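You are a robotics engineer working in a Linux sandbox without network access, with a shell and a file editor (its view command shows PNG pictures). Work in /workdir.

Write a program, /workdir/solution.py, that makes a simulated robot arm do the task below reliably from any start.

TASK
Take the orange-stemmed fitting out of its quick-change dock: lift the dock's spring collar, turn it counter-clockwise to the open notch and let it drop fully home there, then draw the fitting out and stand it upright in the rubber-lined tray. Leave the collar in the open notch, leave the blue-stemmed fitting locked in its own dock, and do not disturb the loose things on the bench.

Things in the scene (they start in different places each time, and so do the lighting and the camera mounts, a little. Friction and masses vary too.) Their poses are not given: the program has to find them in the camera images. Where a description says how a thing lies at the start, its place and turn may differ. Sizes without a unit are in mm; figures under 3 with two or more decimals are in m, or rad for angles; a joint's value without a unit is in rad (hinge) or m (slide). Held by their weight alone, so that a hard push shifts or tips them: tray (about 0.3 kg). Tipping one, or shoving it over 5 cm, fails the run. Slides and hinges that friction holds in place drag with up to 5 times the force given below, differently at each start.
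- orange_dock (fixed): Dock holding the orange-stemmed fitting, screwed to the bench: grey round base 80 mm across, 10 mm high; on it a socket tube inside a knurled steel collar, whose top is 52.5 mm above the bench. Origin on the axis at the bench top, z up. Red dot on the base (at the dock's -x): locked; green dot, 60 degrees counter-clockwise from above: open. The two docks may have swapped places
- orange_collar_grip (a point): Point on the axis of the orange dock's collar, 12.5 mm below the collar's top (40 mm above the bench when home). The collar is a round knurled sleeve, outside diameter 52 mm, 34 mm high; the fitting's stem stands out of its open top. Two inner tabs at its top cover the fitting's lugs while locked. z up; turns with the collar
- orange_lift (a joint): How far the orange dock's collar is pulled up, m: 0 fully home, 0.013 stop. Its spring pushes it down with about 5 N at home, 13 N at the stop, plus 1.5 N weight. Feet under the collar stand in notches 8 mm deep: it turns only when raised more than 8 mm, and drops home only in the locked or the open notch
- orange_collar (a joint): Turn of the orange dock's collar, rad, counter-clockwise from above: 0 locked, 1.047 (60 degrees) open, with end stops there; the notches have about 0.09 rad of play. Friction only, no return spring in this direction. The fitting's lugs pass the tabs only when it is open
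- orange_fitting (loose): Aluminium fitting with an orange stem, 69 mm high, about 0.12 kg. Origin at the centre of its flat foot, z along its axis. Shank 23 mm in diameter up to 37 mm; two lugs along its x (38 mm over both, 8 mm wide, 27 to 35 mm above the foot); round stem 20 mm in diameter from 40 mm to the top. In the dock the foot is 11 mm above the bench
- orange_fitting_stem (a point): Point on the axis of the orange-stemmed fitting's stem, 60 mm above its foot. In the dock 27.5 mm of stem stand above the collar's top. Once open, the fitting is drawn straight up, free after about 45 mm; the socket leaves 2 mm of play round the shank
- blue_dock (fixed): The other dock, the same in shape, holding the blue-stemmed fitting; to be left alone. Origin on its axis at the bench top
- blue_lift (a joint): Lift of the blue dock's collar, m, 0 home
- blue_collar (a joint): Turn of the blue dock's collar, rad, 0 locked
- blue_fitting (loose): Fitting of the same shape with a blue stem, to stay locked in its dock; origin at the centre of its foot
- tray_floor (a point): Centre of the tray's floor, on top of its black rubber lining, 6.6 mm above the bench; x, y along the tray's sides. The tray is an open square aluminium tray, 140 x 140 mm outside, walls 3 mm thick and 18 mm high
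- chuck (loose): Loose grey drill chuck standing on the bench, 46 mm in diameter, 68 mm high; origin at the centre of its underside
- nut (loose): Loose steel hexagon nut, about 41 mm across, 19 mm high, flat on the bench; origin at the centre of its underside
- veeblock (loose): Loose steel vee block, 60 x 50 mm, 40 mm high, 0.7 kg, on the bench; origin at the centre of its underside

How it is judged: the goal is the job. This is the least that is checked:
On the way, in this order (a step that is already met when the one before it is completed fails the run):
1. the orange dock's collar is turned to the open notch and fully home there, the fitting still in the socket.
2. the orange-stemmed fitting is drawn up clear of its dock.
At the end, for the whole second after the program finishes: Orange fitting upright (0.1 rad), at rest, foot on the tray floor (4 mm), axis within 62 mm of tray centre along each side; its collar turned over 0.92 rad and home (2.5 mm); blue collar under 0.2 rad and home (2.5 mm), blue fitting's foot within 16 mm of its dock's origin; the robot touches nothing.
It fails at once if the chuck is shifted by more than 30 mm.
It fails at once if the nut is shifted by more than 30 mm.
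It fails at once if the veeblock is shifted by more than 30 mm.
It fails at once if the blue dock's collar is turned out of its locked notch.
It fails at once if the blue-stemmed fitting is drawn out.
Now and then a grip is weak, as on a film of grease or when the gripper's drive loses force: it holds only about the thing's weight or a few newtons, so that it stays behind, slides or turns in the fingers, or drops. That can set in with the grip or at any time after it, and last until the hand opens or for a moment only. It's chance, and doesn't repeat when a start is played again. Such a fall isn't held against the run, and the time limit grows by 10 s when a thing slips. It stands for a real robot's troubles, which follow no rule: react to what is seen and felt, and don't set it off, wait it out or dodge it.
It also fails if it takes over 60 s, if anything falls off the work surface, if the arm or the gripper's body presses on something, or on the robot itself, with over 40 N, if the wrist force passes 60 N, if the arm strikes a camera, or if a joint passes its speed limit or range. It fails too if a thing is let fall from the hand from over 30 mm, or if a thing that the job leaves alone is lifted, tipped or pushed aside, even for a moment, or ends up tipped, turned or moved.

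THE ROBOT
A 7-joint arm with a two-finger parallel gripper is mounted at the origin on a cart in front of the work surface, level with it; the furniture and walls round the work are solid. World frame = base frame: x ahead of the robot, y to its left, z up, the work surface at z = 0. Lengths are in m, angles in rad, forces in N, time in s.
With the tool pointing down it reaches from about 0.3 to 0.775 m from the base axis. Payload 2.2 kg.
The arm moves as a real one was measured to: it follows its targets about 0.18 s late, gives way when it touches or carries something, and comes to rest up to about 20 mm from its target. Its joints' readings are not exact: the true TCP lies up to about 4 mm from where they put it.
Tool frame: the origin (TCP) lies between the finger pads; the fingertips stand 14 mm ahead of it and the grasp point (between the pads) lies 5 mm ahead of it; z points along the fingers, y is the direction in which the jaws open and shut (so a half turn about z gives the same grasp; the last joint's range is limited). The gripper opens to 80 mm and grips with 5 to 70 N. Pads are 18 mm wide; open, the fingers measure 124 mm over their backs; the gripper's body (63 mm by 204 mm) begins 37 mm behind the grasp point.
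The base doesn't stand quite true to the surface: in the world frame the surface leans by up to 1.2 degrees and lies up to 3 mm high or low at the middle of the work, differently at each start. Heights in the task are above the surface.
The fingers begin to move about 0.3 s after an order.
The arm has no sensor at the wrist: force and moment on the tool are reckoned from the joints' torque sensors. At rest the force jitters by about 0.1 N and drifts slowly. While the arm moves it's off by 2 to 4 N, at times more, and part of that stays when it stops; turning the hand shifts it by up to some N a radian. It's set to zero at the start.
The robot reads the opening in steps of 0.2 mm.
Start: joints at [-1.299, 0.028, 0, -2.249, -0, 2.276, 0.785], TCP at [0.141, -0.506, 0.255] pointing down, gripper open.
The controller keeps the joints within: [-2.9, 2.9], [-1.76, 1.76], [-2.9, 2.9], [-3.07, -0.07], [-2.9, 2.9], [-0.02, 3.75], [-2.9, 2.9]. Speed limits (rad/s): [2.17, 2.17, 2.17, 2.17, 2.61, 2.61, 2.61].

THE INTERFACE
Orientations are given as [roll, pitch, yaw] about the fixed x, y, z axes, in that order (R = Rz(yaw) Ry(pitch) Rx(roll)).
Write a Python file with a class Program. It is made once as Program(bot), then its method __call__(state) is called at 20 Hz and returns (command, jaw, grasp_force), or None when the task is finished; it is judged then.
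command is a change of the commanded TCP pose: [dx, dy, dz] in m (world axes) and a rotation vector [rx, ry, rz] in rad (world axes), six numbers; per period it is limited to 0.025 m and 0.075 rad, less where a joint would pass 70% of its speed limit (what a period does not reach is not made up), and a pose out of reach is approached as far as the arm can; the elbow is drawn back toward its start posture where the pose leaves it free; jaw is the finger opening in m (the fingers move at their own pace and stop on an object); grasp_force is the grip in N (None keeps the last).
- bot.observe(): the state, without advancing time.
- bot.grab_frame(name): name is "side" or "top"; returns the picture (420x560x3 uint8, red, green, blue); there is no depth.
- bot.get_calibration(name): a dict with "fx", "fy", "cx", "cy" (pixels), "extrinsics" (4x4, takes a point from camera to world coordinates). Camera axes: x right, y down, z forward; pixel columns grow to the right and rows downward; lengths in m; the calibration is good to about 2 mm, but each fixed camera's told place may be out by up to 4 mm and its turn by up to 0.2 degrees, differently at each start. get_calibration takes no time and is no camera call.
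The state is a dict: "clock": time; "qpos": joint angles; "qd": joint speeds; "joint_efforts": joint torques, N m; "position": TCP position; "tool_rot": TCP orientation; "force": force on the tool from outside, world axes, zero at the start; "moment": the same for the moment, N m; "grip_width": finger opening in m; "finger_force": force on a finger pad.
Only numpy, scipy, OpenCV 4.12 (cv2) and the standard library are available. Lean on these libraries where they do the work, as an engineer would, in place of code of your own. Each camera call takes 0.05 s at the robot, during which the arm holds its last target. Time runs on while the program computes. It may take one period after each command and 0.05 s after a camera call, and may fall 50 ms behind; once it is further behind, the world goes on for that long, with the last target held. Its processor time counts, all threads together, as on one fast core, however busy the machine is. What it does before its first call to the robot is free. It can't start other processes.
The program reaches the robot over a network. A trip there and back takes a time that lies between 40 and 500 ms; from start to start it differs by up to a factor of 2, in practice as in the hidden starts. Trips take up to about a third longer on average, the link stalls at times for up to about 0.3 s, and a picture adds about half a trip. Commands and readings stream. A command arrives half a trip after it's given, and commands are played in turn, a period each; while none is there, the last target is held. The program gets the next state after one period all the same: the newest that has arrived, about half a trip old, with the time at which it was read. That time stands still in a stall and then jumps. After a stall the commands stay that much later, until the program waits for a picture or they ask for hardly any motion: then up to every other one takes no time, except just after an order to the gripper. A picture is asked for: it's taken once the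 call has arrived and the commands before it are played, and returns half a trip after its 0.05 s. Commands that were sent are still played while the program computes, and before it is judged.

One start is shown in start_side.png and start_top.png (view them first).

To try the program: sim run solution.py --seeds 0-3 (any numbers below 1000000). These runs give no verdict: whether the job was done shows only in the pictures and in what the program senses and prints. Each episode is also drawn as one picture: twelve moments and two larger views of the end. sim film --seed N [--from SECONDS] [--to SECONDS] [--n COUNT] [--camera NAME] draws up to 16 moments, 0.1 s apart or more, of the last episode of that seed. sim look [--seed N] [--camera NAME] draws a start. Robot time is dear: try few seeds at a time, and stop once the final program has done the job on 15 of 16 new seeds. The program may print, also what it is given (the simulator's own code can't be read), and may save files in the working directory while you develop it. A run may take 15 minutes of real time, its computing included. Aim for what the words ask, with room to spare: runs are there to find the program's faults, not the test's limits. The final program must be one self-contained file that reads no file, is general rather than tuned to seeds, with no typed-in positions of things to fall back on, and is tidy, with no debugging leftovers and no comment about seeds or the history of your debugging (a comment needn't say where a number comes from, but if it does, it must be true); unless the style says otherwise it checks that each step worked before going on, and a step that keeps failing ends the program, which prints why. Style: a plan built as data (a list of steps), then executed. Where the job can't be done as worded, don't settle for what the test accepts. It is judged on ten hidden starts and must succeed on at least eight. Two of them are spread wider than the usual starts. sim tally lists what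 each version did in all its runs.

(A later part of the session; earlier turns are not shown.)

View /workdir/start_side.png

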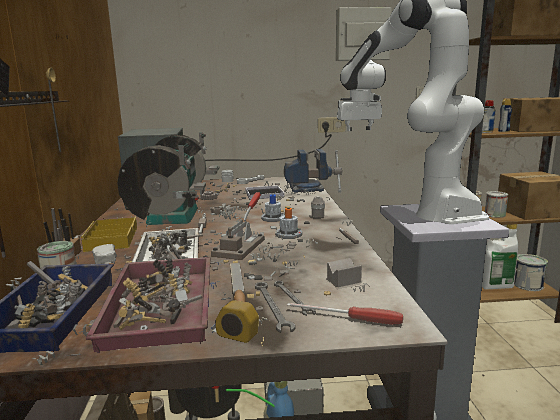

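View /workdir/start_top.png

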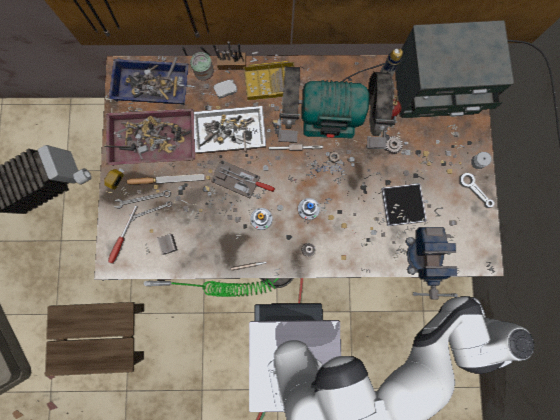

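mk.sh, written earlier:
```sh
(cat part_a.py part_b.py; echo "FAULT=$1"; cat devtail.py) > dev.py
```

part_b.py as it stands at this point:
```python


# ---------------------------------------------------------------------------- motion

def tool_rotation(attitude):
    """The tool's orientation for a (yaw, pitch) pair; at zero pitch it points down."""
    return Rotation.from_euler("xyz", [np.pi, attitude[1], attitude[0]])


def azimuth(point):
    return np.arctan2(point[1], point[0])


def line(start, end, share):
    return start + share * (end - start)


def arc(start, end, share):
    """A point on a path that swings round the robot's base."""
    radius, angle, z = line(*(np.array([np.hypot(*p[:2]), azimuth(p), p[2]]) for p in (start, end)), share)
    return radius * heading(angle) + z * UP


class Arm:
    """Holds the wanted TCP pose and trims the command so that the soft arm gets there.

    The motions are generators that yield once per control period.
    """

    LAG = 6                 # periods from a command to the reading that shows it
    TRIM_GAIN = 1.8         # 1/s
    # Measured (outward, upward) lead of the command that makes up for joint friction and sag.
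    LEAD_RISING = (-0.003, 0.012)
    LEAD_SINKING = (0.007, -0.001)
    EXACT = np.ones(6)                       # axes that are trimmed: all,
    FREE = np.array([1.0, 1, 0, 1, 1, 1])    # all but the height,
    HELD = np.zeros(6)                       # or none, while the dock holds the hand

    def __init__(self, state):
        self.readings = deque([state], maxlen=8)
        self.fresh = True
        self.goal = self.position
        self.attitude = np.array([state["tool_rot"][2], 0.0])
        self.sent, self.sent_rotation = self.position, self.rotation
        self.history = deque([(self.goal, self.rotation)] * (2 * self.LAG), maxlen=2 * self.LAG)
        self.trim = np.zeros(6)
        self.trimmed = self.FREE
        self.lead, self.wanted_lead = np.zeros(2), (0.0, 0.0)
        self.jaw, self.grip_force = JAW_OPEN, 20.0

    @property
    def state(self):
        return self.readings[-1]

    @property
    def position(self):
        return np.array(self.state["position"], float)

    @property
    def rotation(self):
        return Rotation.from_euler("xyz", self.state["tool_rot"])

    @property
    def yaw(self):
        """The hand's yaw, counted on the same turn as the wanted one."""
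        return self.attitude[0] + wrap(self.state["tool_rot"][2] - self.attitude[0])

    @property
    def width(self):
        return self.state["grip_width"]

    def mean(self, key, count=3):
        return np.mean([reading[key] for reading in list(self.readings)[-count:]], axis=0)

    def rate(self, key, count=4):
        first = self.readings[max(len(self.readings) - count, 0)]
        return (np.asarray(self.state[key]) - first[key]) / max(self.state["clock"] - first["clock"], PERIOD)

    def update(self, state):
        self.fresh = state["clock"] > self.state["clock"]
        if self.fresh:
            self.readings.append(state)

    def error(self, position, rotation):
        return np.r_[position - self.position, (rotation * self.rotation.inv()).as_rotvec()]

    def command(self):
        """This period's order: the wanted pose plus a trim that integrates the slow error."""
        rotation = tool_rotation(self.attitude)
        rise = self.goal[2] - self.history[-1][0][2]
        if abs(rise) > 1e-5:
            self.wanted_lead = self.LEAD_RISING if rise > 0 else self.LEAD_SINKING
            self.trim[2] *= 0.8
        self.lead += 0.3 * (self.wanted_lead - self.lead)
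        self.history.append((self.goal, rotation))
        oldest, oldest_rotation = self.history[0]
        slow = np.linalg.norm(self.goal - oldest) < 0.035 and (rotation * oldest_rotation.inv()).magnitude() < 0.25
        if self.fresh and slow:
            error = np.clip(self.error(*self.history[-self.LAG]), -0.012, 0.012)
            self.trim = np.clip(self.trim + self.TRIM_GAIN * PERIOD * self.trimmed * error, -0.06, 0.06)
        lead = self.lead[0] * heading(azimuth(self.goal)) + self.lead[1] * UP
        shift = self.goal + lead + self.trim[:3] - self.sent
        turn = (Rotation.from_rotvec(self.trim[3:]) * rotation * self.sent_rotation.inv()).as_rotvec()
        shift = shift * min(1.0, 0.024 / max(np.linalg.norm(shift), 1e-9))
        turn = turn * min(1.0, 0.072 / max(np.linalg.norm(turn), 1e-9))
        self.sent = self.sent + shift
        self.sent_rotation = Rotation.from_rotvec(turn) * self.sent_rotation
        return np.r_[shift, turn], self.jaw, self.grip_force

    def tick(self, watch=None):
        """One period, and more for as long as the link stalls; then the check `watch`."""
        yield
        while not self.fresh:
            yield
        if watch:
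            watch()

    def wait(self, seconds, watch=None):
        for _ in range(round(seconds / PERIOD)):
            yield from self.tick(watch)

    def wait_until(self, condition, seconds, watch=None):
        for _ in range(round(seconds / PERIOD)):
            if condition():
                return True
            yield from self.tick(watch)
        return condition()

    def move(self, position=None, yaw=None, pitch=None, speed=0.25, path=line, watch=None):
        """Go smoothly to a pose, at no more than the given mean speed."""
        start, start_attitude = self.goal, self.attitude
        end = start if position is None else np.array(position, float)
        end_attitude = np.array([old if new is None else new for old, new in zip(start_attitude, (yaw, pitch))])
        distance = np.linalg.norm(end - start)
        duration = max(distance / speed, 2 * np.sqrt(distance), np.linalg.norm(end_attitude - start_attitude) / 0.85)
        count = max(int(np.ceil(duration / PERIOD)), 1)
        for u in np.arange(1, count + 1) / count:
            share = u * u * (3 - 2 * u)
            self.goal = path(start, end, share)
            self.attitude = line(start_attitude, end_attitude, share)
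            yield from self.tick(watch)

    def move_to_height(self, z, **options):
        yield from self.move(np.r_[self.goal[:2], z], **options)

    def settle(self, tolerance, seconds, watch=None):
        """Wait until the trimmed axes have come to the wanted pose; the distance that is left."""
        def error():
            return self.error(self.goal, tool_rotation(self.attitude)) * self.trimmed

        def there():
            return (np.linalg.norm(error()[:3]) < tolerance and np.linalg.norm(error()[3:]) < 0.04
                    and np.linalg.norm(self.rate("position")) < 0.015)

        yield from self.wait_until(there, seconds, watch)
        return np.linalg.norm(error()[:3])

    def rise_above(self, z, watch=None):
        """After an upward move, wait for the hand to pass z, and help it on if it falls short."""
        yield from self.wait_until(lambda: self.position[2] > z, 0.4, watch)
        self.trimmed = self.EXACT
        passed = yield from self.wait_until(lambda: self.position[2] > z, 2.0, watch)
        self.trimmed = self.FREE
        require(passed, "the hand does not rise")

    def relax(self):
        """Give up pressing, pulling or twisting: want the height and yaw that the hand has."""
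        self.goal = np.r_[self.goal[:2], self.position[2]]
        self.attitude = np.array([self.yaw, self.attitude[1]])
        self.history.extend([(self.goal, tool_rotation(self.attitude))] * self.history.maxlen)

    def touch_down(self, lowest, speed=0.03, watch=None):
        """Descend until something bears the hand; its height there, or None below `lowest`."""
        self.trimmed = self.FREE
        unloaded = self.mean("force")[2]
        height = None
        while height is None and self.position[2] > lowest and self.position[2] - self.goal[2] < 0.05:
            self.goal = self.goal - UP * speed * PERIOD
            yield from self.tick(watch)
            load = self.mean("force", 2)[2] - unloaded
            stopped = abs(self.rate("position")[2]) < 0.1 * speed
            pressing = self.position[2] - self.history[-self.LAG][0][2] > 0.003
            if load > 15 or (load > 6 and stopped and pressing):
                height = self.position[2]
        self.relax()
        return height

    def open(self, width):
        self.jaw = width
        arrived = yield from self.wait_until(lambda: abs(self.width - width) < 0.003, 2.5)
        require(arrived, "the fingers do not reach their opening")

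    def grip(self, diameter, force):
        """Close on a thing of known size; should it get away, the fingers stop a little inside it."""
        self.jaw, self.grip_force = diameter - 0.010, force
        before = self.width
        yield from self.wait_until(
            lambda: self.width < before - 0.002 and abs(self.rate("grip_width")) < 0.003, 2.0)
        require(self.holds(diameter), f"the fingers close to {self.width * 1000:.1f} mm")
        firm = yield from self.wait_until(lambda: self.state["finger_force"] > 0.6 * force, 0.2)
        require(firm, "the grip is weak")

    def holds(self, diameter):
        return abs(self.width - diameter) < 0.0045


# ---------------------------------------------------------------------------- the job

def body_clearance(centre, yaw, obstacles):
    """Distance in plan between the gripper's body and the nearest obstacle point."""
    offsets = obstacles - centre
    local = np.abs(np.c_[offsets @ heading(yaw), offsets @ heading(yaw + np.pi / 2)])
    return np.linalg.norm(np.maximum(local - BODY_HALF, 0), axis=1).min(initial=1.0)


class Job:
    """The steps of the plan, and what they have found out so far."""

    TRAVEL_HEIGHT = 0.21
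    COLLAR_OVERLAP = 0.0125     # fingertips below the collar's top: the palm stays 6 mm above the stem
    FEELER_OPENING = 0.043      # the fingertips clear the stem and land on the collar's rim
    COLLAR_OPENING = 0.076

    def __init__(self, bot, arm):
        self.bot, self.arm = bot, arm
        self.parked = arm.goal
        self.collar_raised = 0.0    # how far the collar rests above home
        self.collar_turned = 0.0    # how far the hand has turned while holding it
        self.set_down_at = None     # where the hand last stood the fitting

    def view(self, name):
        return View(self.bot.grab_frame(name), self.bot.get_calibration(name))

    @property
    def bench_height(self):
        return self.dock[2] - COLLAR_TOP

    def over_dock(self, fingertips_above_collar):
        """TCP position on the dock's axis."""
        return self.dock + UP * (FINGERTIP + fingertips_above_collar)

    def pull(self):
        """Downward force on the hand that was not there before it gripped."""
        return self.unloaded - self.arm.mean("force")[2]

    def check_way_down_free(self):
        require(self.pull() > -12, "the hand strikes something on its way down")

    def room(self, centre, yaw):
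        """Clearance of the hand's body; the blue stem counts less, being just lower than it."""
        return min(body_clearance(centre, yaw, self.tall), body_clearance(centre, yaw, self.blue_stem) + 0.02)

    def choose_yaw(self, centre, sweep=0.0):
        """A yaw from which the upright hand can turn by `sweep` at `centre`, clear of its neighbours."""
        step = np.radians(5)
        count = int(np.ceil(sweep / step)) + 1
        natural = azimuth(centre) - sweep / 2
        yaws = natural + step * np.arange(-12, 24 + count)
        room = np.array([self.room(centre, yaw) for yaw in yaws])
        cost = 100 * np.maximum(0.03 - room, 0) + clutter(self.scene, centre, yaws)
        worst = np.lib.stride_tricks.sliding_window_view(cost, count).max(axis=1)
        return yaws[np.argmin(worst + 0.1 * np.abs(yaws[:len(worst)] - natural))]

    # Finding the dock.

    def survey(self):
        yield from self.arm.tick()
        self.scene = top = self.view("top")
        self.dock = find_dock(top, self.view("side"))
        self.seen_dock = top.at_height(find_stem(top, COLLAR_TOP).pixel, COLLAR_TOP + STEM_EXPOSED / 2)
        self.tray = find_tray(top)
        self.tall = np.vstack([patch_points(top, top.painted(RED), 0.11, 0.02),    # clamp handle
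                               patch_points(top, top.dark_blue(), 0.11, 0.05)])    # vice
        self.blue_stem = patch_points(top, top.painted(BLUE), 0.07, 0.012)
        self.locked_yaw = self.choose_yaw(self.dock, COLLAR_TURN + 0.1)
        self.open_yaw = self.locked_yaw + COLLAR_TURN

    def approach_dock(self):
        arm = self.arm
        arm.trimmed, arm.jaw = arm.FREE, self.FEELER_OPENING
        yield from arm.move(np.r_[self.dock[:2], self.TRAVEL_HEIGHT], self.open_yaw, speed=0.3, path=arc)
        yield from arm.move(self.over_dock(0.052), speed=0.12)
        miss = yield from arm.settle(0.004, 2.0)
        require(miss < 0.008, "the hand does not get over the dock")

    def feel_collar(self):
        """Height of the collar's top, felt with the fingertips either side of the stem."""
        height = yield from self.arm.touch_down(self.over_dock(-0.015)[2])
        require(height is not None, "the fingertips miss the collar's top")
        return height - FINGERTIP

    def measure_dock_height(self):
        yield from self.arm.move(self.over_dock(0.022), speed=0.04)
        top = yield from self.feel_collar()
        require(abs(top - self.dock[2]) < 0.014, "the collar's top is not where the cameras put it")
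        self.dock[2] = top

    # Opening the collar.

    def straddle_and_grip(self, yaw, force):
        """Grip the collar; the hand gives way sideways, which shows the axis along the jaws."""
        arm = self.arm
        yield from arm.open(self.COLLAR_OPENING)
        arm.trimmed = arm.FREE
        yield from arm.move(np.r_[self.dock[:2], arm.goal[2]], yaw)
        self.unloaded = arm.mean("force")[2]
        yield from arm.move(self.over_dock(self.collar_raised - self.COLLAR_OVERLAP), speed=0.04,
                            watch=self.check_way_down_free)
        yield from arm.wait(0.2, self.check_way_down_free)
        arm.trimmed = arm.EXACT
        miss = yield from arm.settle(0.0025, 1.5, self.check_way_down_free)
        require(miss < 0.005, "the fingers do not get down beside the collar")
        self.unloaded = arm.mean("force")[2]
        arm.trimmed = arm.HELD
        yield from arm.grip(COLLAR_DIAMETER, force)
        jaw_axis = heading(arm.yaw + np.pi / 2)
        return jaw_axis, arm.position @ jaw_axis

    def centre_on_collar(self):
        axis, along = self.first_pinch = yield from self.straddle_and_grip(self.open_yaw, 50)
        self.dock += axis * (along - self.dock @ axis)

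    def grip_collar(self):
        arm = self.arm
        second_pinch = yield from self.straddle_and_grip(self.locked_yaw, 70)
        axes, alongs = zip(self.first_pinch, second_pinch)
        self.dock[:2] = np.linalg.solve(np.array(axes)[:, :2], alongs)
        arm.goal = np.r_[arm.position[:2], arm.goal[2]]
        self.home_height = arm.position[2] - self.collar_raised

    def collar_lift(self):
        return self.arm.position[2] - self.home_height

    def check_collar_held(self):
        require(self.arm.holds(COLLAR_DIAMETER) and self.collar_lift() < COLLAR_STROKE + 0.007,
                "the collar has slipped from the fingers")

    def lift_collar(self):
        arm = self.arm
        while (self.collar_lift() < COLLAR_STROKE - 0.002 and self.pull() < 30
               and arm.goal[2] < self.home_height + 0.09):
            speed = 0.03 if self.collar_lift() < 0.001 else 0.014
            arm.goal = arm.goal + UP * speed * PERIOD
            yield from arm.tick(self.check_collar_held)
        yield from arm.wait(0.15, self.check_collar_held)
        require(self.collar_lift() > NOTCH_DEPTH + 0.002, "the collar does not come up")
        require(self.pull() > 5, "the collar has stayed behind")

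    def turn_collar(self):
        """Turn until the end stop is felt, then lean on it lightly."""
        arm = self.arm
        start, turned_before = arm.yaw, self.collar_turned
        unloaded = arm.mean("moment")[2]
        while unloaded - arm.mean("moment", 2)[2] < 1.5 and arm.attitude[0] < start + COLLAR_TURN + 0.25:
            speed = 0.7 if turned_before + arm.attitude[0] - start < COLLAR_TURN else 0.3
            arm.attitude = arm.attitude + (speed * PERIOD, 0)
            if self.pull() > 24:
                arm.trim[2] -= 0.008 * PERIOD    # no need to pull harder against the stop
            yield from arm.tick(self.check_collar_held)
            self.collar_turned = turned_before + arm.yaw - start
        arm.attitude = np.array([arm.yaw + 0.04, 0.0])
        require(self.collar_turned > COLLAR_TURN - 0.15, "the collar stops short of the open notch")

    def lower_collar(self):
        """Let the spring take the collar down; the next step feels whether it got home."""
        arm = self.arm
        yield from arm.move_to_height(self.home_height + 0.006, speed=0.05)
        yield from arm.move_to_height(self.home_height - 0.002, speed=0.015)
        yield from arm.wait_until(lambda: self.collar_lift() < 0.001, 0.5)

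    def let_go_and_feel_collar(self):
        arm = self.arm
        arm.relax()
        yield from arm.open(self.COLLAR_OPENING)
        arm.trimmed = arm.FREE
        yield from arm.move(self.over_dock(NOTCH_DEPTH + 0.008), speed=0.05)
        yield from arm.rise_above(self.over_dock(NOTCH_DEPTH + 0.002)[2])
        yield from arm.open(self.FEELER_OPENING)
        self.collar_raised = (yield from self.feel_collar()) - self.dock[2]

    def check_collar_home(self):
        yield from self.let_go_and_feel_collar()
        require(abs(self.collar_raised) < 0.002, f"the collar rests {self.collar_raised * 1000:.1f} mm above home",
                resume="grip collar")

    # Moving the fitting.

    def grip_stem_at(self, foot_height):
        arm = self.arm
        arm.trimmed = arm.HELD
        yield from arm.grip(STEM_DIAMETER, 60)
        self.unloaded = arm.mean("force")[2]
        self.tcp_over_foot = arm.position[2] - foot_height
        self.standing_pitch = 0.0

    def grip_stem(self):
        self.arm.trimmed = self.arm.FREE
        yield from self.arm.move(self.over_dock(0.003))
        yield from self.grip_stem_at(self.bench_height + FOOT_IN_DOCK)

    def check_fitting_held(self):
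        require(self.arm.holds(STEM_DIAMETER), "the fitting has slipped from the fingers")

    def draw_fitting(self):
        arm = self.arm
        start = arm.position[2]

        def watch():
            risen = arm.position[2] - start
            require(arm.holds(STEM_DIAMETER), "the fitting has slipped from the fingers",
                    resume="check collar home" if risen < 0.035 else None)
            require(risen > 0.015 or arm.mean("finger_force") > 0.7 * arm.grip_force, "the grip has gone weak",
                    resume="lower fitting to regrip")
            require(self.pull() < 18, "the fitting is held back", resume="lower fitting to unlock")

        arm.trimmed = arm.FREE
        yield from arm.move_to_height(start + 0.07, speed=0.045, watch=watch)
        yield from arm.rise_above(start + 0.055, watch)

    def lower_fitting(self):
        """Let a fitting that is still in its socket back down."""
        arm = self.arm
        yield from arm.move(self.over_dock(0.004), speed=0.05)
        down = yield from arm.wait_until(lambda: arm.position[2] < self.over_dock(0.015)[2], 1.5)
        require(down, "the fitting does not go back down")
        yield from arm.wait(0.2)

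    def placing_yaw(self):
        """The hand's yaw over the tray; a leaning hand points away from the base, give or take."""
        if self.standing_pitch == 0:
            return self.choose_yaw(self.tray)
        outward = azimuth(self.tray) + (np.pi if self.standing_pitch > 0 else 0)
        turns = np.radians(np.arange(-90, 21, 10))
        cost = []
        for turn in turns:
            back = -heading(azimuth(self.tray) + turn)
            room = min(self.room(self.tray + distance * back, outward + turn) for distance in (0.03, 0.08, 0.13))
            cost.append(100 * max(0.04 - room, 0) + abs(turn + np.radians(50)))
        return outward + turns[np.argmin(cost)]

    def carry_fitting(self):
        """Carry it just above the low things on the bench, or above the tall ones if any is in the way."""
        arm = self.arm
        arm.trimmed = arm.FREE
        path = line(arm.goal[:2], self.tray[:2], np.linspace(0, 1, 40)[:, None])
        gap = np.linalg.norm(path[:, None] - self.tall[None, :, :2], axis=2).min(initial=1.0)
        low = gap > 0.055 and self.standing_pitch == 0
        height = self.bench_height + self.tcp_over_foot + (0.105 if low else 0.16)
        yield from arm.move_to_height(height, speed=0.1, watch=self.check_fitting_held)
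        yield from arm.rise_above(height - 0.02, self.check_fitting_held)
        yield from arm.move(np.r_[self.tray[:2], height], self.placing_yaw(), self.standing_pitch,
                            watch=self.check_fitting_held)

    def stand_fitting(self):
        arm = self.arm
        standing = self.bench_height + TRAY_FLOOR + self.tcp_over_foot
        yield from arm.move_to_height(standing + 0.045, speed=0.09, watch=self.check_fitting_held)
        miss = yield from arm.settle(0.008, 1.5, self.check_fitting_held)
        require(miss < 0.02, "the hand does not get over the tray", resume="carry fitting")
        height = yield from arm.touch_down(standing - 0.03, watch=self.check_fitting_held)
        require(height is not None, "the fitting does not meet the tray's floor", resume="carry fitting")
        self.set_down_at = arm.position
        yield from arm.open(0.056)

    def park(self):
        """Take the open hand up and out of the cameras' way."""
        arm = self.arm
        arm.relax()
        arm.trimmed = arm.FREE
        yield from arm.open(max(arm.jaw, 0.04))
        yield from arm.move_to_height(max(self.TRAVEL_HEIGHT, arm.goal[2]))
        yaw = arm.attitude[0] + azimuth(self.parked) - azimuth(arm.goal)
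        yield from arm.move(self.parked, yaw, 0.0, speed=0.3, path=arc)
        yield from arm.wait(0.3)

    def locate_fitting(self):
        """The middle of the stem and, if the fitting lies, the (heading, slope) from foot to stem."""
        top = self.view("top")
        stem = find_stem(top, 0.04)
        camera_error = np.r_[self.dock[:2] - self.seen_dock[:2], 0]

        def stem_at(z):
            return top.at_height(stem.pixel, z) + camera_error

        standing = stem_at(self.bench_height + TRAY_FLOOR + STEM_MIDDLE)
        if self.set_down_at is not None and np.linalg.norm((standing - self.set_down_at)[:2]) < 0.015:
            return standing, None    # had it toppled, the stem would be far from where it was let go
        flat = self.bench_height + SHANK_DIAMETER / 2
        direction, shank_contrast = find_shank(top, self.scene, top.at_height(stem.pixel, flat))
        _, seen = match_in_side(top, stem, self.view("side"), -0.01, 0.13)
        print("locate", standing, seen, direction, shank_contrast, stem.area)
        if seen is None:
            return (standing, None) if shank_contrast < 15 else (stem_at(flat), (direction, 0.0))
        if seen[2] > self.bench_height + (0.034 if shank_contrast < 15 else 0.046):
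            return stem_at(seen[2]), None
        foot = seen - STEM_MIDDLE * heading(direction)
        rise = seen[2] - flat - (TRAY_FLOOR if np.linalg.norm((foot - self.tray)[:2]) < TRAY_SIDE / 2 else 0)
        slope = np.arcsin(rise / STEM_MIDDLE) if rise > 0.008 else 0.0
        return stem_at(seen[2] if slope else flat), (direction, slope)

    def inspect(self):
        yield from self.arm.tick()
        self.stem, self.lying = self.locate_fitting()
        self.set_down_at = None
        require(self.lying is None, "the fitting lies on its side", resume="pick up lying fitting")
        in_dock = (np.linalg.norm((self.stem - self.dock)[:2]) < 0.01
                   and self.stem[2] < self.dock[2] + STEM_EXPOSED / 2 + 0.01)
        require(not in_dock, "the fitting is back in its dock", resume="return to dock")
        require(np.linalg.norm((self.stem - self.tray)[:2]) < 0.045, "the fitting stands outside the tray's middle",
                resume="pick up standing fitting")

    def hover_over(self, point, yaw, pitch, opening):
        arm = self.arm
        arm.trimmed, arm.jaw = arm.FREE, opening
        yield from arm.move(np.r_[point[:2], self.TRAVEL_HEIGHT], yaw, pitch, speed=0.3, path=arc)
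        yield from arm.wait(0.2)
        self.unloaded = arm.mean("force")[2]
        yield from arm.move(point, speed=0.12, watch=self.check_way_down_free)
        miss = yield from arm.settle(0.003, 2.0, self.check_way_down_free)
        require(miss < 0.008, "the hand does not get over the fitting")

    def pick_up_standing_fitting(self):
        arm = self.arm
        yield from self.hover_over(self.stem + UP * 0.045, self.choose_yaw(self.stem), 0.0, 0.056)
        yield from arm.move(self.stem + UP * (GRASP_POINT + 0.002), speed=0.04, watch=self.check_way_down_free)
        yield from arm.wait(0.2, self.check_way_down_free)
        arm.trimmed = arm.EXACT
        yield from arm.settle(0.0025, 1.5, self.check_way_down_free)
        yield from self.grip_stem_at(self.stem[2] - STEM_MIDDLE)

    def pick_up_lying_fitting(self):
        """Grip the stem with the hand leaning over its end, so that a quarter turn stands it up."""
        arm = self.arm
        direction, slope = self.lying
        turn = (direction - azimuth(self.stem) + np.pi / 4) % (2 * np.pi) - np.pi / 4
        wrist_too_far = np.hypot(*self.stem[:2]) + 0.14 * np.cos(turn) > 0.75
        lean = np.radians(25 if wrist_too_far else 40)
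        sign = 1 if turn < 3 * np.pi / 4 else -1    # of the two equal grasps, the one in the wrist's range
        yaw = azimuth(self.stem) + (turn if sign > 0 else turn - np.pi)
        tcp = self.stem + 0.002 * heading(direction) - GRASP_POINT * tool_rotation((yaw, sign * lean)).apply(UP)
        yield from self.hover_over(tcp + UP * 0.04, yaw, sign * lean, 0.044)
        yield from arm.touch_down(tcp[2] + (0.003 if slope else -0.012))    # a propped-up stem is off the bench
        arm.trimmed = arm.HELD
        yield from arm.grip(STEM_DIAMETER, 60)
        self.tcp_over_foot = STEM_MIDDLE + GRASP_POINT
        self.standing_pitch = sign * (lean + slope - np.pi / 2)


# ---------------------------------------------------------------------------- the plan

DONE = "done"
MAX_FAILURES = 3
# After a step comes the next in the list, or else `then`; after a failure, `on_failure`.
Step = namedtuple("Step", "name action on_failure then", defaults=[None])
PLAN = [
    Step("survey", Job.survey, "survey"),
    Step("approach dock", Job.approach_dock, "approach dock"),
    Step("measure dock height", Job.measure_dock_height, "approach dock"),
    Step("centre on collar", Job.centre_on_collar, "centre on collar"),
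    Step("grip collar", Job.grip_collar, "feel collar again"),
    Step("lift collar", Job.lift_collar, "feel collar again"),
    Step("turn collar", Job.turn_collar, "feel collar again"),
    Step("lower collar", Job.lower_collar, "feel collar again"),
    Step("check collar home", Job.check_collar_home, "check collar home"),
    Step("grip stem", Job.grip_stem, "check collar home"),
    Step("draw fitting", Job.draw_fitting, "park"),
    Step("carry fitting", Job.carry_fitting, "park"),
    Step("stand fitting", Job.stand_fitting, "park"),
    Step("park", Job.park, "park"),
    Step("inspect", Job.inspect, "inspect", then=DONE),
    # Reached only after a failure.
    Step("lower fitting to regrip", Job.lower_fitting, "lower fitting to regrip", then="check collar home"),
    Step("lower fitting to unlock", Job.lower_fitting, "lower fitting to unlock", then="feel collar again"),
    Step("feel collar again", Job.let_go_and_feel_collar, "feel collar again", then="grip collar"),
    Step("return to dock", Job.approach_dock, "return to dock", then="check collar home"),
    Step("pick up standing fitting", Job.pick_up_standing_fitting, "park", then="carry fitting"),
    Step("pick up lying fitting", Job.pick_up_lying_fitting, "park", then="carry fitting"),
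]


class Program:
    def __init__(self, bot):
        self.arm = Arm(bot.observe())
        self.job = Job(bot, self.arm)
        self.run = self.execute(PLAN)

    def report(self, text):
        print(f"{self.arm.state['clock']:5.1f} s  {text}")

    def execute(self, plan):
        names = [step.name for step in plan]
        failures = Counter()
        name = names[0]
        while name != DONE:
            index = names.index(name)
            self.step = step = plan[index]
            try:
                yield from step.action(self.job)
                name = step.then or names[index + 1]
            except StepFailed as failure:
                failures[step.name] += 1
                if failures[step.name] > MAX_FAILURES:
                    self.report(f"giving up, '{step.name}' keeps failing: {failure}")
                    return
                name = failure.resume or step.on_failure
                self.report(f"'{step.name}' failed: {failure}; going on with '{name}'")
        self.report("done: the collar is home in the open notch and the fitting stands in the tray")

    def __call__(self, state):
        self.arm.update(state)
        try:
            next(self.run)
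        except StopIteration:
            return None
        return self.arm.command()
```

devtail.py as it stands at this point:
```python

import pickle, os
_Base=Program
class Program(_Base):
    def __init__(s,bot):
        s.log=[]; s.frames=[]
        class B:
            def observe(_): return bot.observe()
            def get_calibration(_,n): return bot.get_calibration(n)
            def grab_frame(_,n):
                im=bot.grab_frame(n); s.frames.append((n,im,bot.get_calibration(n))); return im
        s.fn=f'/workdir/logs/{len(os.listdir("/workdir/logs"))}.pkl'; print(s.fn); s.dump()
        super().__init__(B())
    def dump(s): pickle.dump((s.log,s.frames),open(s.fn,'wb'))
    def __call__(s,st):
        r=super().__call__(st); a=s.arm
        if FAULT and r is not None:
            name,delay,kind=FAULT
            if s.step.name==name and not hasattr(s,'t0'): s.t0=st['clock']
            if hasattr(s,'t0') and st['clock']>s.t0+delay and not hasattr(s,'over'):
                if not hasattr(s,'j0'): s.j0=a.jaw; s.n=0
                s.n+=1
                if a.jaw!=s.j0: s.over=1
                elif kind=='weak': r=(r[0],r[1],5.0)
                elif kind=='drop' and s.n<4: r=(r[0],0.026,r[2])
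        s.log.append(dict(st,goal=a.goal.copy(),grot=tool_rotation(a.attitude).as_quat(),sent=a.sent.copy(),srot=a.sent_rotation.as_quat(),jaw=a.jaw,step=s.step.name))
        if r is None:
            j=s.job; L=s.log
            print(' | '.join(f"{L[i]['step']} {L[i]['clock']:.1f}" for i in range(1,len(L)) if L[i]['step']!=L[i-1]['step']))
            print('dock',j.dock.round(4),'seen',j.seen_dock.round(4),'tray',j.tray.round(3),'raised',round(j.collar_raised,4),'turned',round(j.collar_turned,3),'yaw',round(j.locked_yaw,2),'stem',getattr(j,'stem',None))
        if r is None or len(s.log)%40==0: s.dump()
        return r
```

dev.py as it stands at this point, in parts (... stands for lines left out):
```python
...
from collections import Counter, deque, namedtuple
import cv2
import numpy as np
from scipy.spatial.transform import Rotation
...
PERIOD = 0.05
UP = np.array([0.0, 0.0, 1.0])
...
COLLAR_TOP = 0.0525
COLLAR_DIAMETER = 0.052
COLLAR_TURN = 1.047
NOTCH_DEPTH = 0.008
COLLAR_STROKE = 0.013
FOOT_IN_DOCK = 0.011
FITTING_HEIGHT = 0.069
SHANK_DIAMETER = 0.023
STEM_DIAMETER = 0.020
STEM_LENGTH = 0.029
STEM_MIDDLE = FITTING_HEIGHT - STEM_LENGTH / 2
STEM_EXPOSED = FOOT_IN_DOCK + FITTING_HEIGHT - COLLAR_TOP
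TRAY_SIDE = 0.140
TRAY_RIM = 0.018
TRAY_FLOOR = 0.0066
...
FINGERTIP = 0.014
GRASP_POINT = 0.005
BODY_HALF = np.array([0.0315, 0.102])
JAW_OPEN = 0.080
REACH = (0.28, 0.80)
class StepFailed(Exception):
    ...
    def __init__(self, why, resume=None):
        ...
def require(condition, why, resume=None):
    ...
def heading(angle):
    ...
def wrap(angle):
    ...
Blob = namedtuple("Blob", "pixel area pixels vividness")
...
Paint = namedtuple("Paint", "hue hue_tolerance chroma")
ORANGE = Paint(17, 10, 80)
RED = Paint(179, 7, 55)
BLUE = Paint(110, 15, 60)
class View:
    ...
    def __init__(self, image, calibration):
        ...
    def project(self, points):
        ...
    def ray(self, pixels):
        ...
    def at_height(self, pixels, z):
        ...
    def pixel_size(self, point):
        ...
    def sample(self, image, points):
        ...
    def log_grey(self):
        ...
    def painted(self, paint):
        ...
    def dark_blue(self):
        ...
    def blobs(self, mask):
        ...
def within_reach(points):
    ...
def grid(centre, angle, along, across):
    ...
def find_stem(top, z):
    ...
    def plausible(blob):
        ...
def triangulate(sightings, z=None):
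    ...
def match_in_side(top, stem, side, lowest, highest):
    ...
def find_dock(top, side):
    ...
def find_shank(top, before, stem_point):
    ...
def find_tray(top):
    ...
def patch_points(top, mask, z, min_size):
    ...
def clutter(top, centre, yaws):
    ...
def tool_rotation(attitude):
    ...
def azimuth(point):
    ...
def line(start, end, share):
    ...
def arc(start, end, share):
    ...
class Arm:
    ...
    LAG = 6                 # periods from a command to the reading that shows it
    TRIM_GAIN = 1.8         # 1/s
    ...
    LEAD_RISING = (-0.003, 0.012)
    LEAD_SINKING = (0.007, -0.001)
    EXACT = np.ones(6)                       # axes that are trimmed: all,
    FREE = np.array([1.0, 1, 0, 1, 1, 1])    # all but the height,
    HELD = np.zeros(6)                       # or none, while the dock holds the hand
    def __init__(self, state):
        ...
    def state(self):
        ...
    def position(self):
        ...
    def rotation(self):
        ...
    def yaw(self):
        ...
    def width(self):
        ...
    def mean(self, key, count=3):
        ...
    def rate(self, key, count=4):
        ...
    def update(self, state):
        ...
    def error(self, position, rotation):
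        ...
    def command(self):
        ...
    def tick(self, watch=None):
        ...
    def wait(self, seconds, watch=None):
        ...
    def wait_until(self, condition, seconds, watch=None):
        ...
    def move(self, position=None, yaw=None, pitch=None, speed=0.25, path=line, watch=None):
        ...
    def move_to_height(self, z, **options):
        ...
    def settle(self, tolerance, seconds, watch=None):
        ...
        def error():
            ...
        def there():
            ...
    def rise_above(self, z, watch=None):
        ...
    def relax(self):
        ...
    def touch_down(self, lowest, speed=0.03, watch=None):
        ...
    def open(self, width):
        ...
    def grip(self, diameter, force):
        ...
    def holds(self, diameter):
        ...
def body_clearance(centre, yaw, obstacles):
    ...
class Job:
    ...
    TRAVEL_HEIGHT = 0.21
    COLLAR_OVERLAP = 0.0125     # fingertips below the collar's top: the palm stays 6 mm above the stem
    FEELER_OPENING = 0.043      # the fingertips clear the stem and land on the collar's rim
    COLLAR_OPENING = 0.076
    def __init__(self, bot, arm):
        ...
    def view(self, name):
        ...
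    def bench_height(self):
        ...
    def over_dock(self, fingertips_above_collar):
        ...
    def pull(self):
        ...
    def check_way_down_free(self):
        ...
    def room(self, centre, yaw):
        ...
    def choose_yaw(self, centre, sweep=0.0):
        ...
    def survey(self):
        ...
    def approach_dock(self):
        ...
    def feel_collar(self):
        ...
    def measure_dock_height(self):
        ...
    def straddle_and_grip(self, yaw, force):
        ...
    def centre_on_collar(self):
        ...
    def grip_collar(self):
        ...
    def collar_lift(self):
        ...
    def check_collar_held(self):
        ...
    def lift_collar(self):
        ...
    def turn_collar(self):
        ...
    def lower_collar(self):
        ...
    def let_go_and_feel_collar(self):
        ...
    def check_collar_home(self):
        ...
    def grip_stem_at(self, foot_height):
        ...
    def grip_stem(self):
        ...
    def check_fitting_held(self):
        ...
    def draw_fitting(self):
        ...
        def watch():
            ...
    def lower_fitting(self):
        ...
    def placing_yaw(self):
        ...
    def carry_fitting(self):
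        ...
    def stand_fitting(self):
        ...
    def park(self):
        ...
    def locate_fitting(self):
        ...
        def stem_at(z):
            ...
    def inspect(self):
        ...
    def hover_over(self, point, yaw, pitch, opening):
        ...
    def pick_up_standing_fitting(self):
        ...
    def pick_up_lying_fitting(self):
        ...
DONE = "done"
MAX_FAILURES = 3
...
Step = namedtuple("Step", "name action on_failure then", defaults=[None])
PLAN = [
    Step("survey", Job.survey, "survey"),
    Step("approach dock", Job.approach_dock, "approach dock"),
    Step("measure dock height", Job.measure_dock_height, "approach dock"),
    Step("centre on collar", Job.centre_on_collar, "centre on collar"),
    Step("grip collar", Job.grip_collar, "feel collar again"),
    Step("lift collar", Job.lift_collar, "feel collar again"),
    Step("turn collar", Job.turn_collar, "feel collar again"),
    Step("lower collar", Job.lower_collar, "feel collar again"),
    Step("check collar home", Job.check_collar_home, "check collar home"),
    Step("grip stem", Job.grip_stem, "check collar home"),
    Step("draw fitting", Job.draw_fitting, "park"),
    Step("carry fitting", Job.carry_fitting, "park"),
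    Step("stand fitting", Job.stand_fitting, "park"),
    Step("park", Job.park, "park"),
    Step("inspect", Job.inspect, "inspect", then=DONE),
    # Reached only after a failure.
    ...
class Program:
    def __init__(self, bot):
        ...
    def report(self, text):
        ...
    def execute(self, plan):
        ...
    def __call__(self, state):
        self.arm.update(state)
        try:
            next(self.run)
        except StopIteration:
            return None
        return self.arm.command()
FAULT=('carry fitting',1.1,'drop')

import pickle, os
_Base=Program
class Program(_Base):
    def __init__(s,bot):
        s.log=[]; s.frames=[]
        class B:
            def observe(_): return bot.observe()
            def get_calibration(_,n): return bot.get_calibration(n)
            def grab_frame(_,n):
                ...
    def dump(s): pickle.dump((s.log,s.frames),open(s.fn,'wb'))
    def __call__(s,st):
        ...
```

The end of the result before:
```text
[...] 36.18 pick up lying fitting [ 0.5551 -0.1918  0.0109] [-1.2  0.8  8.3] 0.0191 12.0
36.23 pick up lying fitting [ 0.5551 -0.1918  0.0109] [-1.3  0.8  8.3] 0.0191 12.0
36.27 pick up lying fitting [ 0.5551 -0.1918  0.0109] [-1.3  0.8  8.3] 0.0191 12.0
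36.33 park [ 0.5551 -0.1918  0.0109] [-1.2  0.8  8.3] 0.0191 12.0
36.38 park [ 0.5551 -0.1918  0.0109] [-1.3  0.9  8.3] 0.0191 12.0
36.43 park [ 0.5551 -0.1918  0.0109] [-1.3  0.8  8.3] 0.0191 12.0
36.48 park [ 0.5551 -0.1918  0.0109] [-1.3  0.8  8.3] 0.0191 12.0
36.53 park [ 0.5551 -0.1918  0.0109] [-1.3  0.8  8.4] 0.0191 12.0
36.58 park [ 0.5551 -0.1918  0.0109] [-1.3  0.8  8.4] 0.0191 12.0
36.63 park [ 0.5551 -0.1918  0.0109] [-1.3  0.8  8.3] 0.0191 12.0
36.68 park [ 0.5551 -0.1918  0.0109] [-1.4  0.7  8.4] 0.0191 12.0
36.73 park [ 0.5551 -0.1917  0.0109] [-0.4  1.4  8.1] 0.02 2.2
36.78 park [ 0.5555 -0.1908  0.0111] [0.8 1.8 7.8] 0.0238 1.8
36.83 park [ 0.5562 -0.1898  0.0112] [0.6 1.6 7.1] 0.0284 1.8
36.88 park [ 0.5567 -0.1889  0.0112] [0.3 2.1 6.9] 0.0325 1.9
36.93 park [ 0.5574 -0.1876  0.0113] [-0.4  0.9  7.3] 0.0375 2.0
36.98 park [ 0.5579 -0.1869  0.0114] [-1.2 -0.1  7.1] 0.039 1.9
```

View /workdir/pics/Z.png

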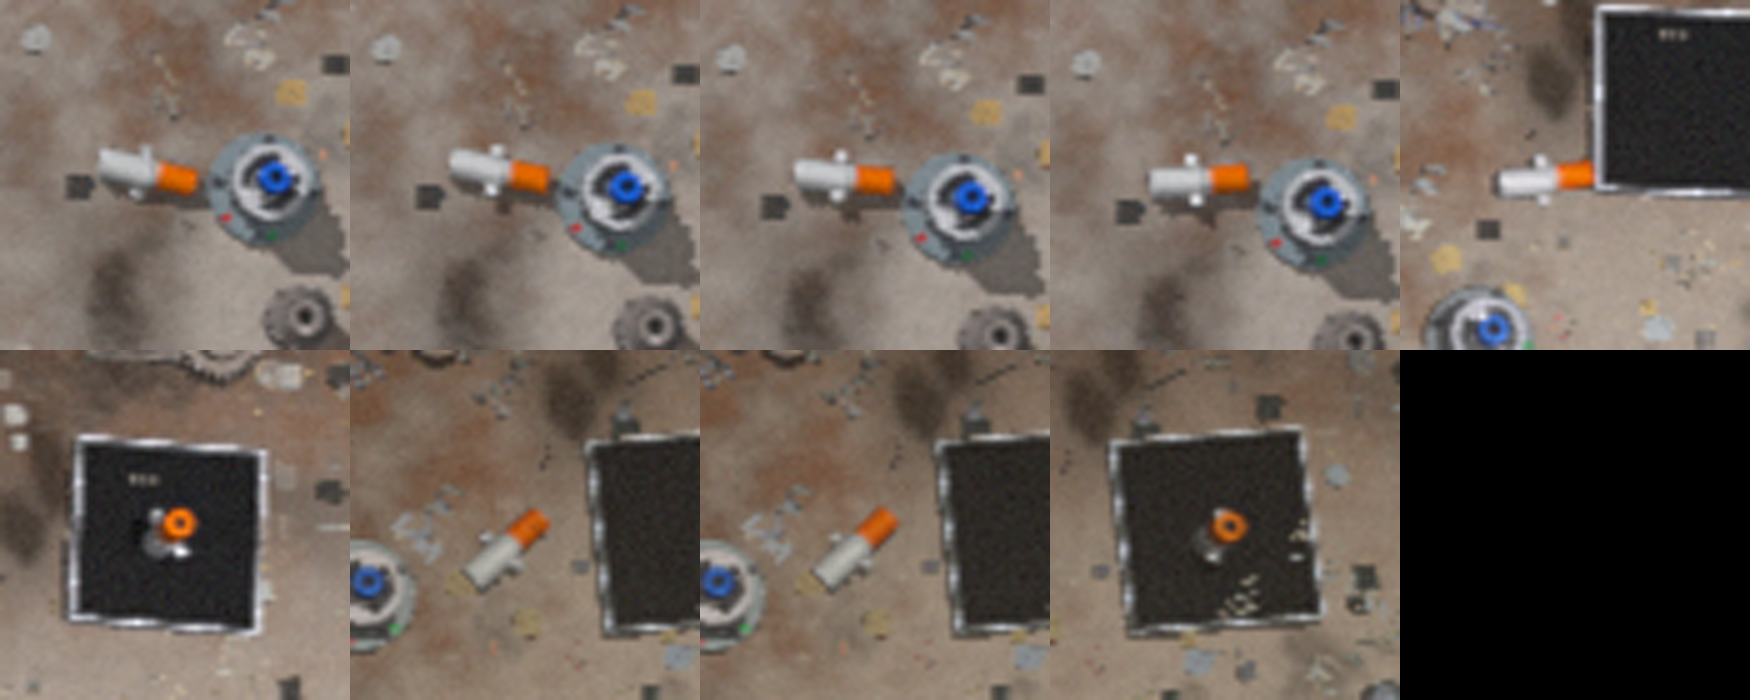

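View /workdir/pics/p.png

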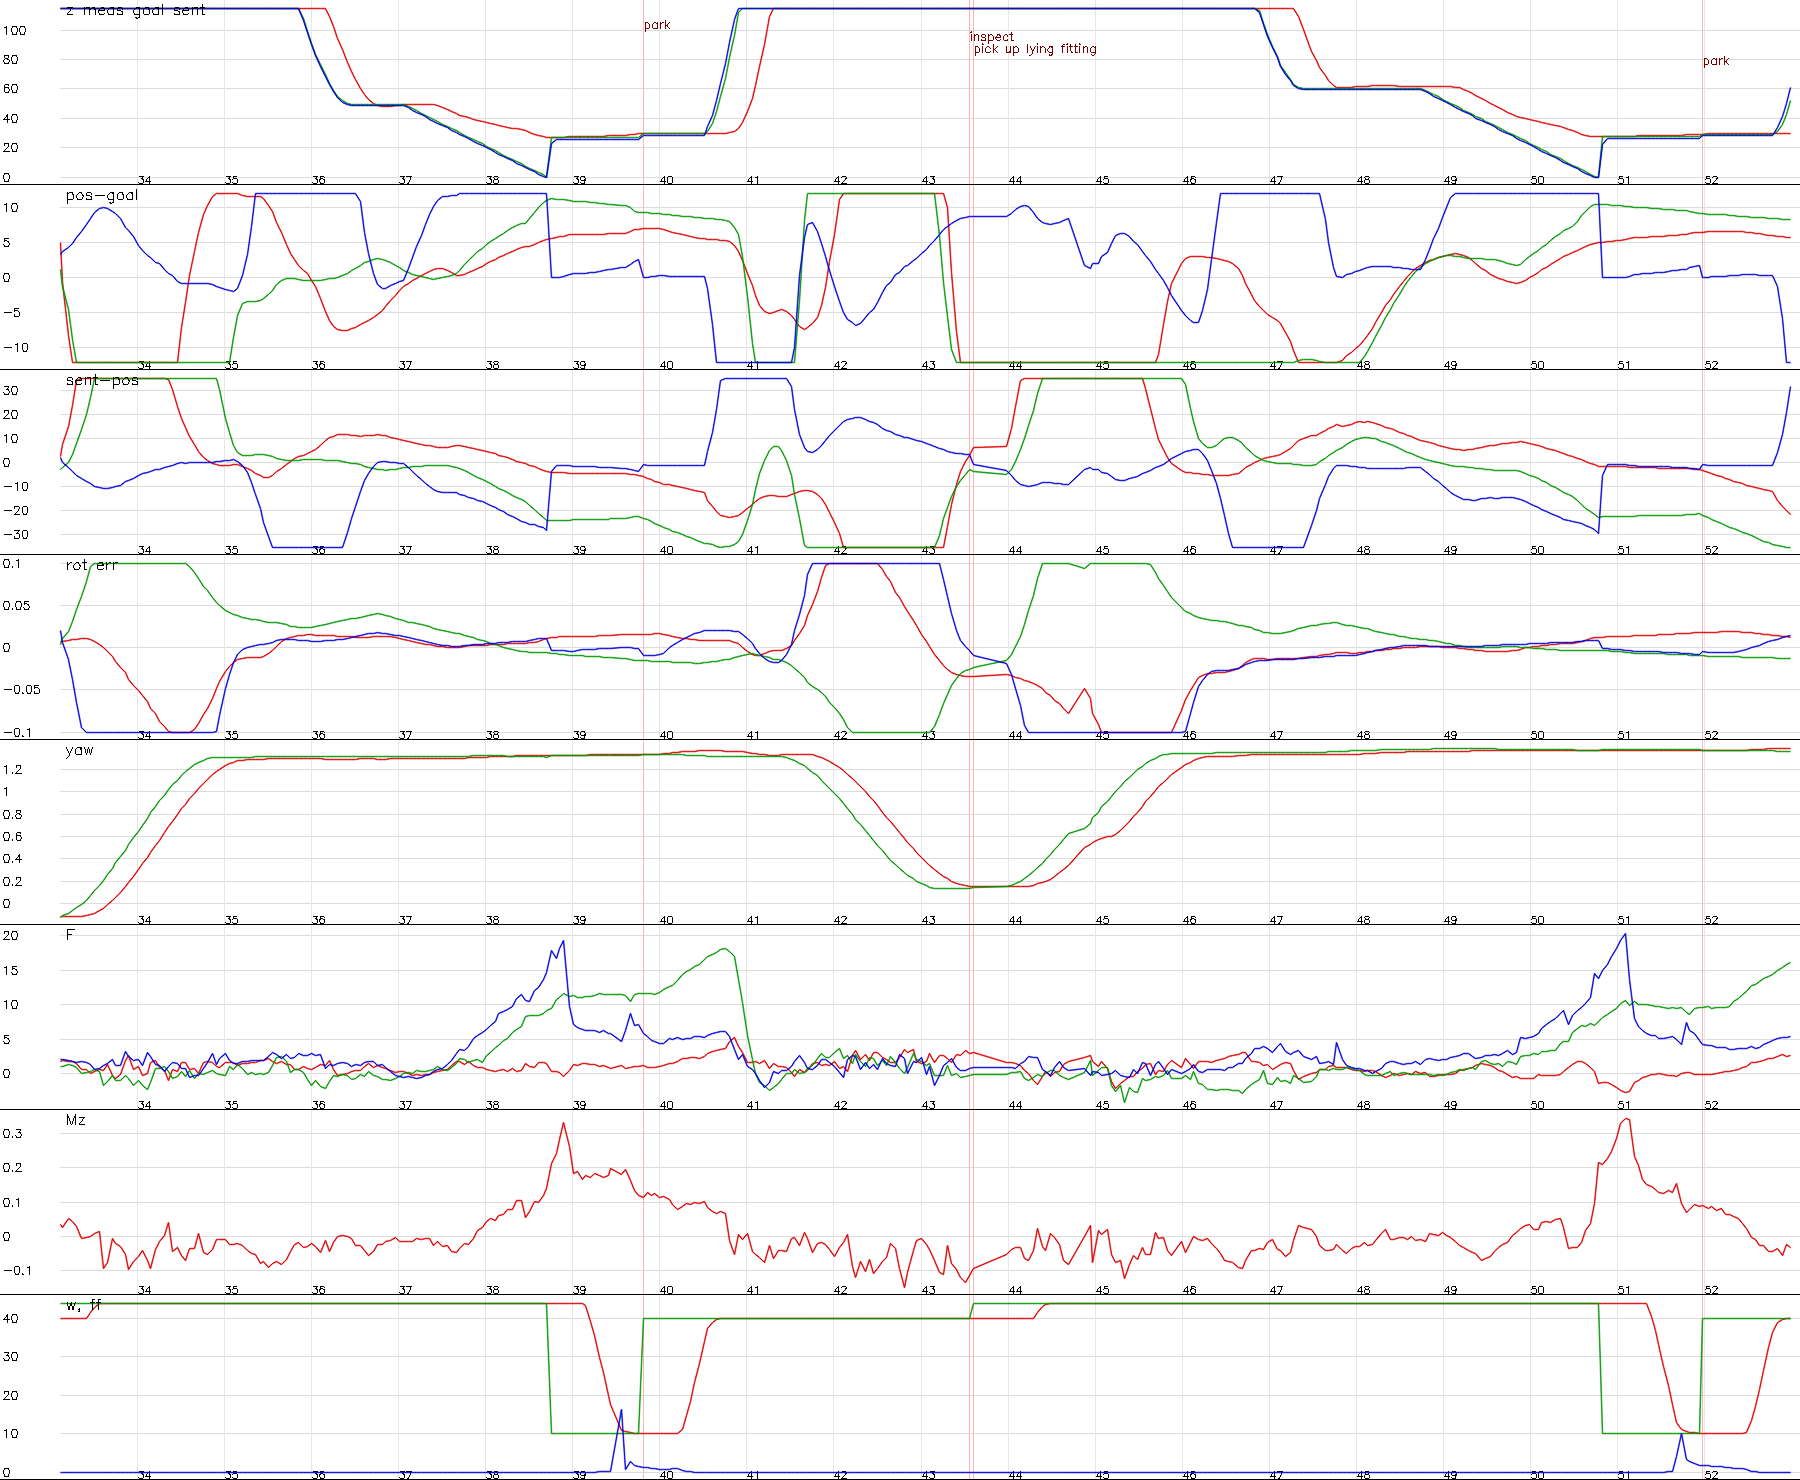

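```bash
cd /workdir; python3 - <<'E'
s=open('part_b.py').read()
def rep(a,b):
    global s
    assert s.count(a)==1,(a,s.count(a)); s=s.replace(a,b)
a=s.index("    def grip(self"); b=s.index("    def holds")
s=s[:a]+'''    def grip(self, diameter, force):
        """Close on a thing of known size, and once more if the grip feels weak.

        Should the thing get away, the fingers stop a little inside its size.
        """
        for _ in range(2):
            self.jaw, self.grip_force = diameter - 0.010, force
            before = self.width
            yield from self.wait_until(
                lambda: self.width < before - 0.002 and abs(self.rate("grip_width")) < 0.003, 2.0)
            require(self.holds(diameter), f"the fingers close to {self.width * 1000:.1f} mm")
            if (yield from self.wait_until(self.firm, 0.2)):
                return
            yield from self.open(diameter + 0.016)
        raise StepFailed("the grip is weak")

    def firm(self):
        return self.mean("finger_force") > 0.7 * self.grip_force

'''+s[b:]
rep('arm.mean("finger_force") > 0.7 * arm.grip_force, "the grip has gone weak",\n                    resume=','arm.firm(), "the grip has gone weak", resume=')
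a=s.index("    def pick_up_lying_fitting"); b=s.index("# ---------------------------------------------------------------------------- the plan")
s=s[:a]+'''    def yaw_along_fitting(self):
        """Of the two equal grasps of a lying fitting, the one in the wrist's range: its yaw and sense."""
        turn = wrap(self.lying.heading - azimuth(self.stem) - 3 * np.pi / 4) + 3 * np.pi / 4
        if turn < 3 * np.pi / 4:
            return azimuth(self.stem) + turn, 1
        return azimuth(self.stem) + turn - np.pi, -1

    def make_room_for_hand(self):
        """If a dock or a tall thing is where the hand must lean, pull the fitting back by its shank."""
        arm = self.arm
        along = heading(self.lying.heading)
        obstacles = np.vstack([self.tall, self.blue_stem, self.dock])

        def free(point):
            return body_clearance(point, self.lying.heading, obstacles) > 0.022

        to_shank = (0.013 - STEM_MIDDLE) * along
        shift = next((s for s in np.arange(0, 0.12, 0.02) if free(self.stem + (0.055 - s) * along)), 0)
        if shift == 0 or not free(self.stem + to_shank):
            return
        shank = self.stem + to_shank
        yield from self.hover_over(shank + UP * 0.04, self.yaw_along_fitting()[0], 0.0, 0.050)
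        yield from arm.touch_down(self.bench_height)
        arm.trimmed = arm.HELD
        yield from arm.grip(SHANK_DIAMETER, 40)
        arm.trimmed = arm.FREE
        yield from arm.move(arm.goal - (shift + 0.01) * along + UP * 0.002, speed=0.08)
        yield from arm.touch_down(self.bench_height)
        require(arm.holds(SHANK_DIAMETER), "the fitting has slipped from the fingers")
        self.stem = np.r_[(arm.position - to_shank)[:2], self.bench_height + SHANK_DIAMETER / 2]
        self.lying = Lying(self.lying.heading, 0.0)
        yield from arm.open(0.050)
        yield from arm.move_to_height(0.10)

    def pick_up_lying_fitting(self):
        """Grip the stem with the hand leaning over its end, so that a quarter turn stands it up."""
        arm = self.arm
        direction, slope = self.lying
        yaw, sense = self.yaw_along_fitting()
        wrist_too_far = np.hypot(*self.stem[:2]) + 0.14 * np.cos(direction - azimuth(self.stem)) > 0.75
        lean = np.radians(25 if wrist_too_far else 40)
        tcp = self.stem + 0.002 * heading(direction) - GRASP_POINT * tool_rotation((yaw, sense * lean)).apply(UP)
        yield from self.hover_over(tcp + UP * 0.04, yaw, sense * lean, 0.044)
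        yield from arm.touch_down(tcp[2] + (0.003 if slope else -0.012))    # a propped-up stem is off the bench
        arm.trimmed = arm.HELD
        yield from arm.grip(STEM_DIAMETER, 60)
        self.tcp_over_foot = STEM_MIDDLE + GRASP_POINT
        self.standing_pitch = sense * (lean + slope - np.pi / 2)


'''+s[b:]
rep("(stem_at(flat), (direction, 0.0))","(stem_at(flat), Lying(direction, 0.0))")
rep("else flat), (direction, slope)","else flat), Lying(direction, slope)")
rep("the (heading, slope) from foot to stem.","how it lies (else None).")
rep('''def body_clearance(''','''Lying = namedtuple("Lying", "heading slope")    # of the line from a fallen fitting's foot to its stem


def body_clearance(''')
rep('resume="pick up lying fitting")','resume="make room for hand")')
rep('''    Step("pick up lying fitting"''','''    Step("make room for hand", Job.make_room_for_hand, "park"),
    Step("pick up lying fitting"''')
rep('''        print("locate", standing, seen, direction, shank_contrast, stem.area)
''','')
rep("self.step = step = plan[index]","step = plan[index]")
rep('''        self.collar_raised = 0.0    # how far the collar rests above home
        self.collar_turned = 0.0    # how far the hand has turned while holding it
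        self.set_down_at = None     # where the hand last stood the fitting
''','''        self.scene = None           # the first top view
        self.dock = None            # centre of the orange collar's top, when home
        self.seen_dock = None       # the same axis, as the top camera alone puts it
        self.tray = None            # centre of the tray's floor
        self.tall = self.blue_stem = None         # points for the hand's body to keep clear of
        self.locked_yaw = self.open_yaw = None    # the hand's yaw before and after the turn
        self.first_pinch = None     # a direction, and the dock's place along it
        self.unloaded = 0.0         # vertical force reading of the free hand
        self.home_height = None     # TCP height when it holds the collar at home
        self.collar_raised = 0.0    # how far the collar rests above home
        self.collar_turned = 0.0    # how far the hand has turned while holding it
        self.tcp_over_foot = None   # TCP height over the foot of the upright, held fitting
        self.standing_pitch = 0.0   # the hand's pitch at which the held fitting is upright
        self.set_down_at = None     # where the hand last stood the fitting
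        self.stem = self.lying = None             # the fitting, as last seen
''')
rep('''        yield from self.arm.tick()
        self.stem, self.lying''','''        yield from self.arm.wait(0.3)
        self.stem, self.lying''')
rep('''path=arc)
        yield from arm.wait(0.3)
''','''path=arc)
''')
open('part_b.py','w').write(s)
s=open('devtail.py').read()
s=s.replace("_Base=Program\n","""_Base=Program
CUR=[None]
def _w(st):
    def f(j):
        CUR[0]=st
        yield from st.action(j)
    return st._replace(action=f)
PLAN[:]=[_w(x) for x in PLAN]
""").replace("s.step.name","CUR[0].name")
open('devtail.py','w').write(s)
E
sh mk.sh "('carry fitting',1.1,'drop')"; sim run dev.py --seeds 11; sh mk.sh "('draw fitting',0.45,'weak')"; sim run dev.py --seeds 12
```

```text
seed 11: ran (64.12 s, 0.39 s of it while the program computed)
  peaks (forces smoothed over 0.04 s; joint_speed as a share of its limit): {'wrist_N': 23.39, 'joint_speed': 0.7}
  printed:
    /workdir/logs/11.pkl
     29.4 s  'carry fitting' failed: the fitting has slipped from the fingers; going on with 'park'
     32.9 s  'inspect' failed: the fitting lies on its side; going on with 'make room for hand'
     62.5 s  done: the collar is home in the open notch and the fitting stands in the tray
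    approach dock 0.0 | measure dock height 5.8 | centre on collar 8.1 | grip collar 11.1 | lift collar 16.0 | turn collar 17.5 | lower collar 19.9 | check collar home 20.9 | grip stem 24.9 | draw fitting 26.1 | carry fitting 27.8 | park 29.4 | inspect 32.6 | make room for hand 32.9 | pick up lying fitting 43.0 | carry fitting 51.1 | stand fitting 55.4 | park 59.7 | inspect 62.1
    dock [0.4332 0.2878 0.0466] seen [0.4267 0.2873 0.0662] tray [ 0.582 -0.306  0.007] raised 0.0003 turned 1.059 yaw 0.62 stem [ 0.58887015 -0.31673944  0.05524382]
seed 11 drawn, picture: /workdir/pics/film_19_11.png
1 run
seed 12: ran (39.15 s, 0.39 s of it while the program computed)
  peaks (forces smoothed over 0.04 s; joint_speed as a share of its limit): {'wrist_N': 25.53, 'joint_speed': 0.56}
  printed:
    /workdir/logs/12.pkl
     22.6 s  'draw fitting' failed: the grip has gone weak; going on with 'lower fitting to regrip'
     37.5 s  done: the collar is home in the open notch and the fitting stands in the tray
    approach dock 0.0 | measure dock height 3.9 | centre on collar 6.0 | grip collar 8.9 | lift collar 12.4 | turn collar 13.9 | lower collar 16.1 | check collar home 17.2 | grip stem 20.8 | draw fitting 21.9 | lower fitting to regrip 22.6 | check collar home 23.4 | grip stem 26.6 | draw fitting 27.6 | carry fitting 29.4 | stand fitting 30.7 | park 34.6 | inspect 37.2
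    dock [ 0.4773 -0.1612  0.0544] seen [ 0.4776 -0.1591  0.0662] tray [ 0.619 -0.33   0.007] raised 0.0003 turned 1.061 yaw -0.9 stem [ 0.62042577 -0.33014191  0.06295235]
seed 12 drawn, picture: /workdir/pics/film_20_12.png
1 run
```

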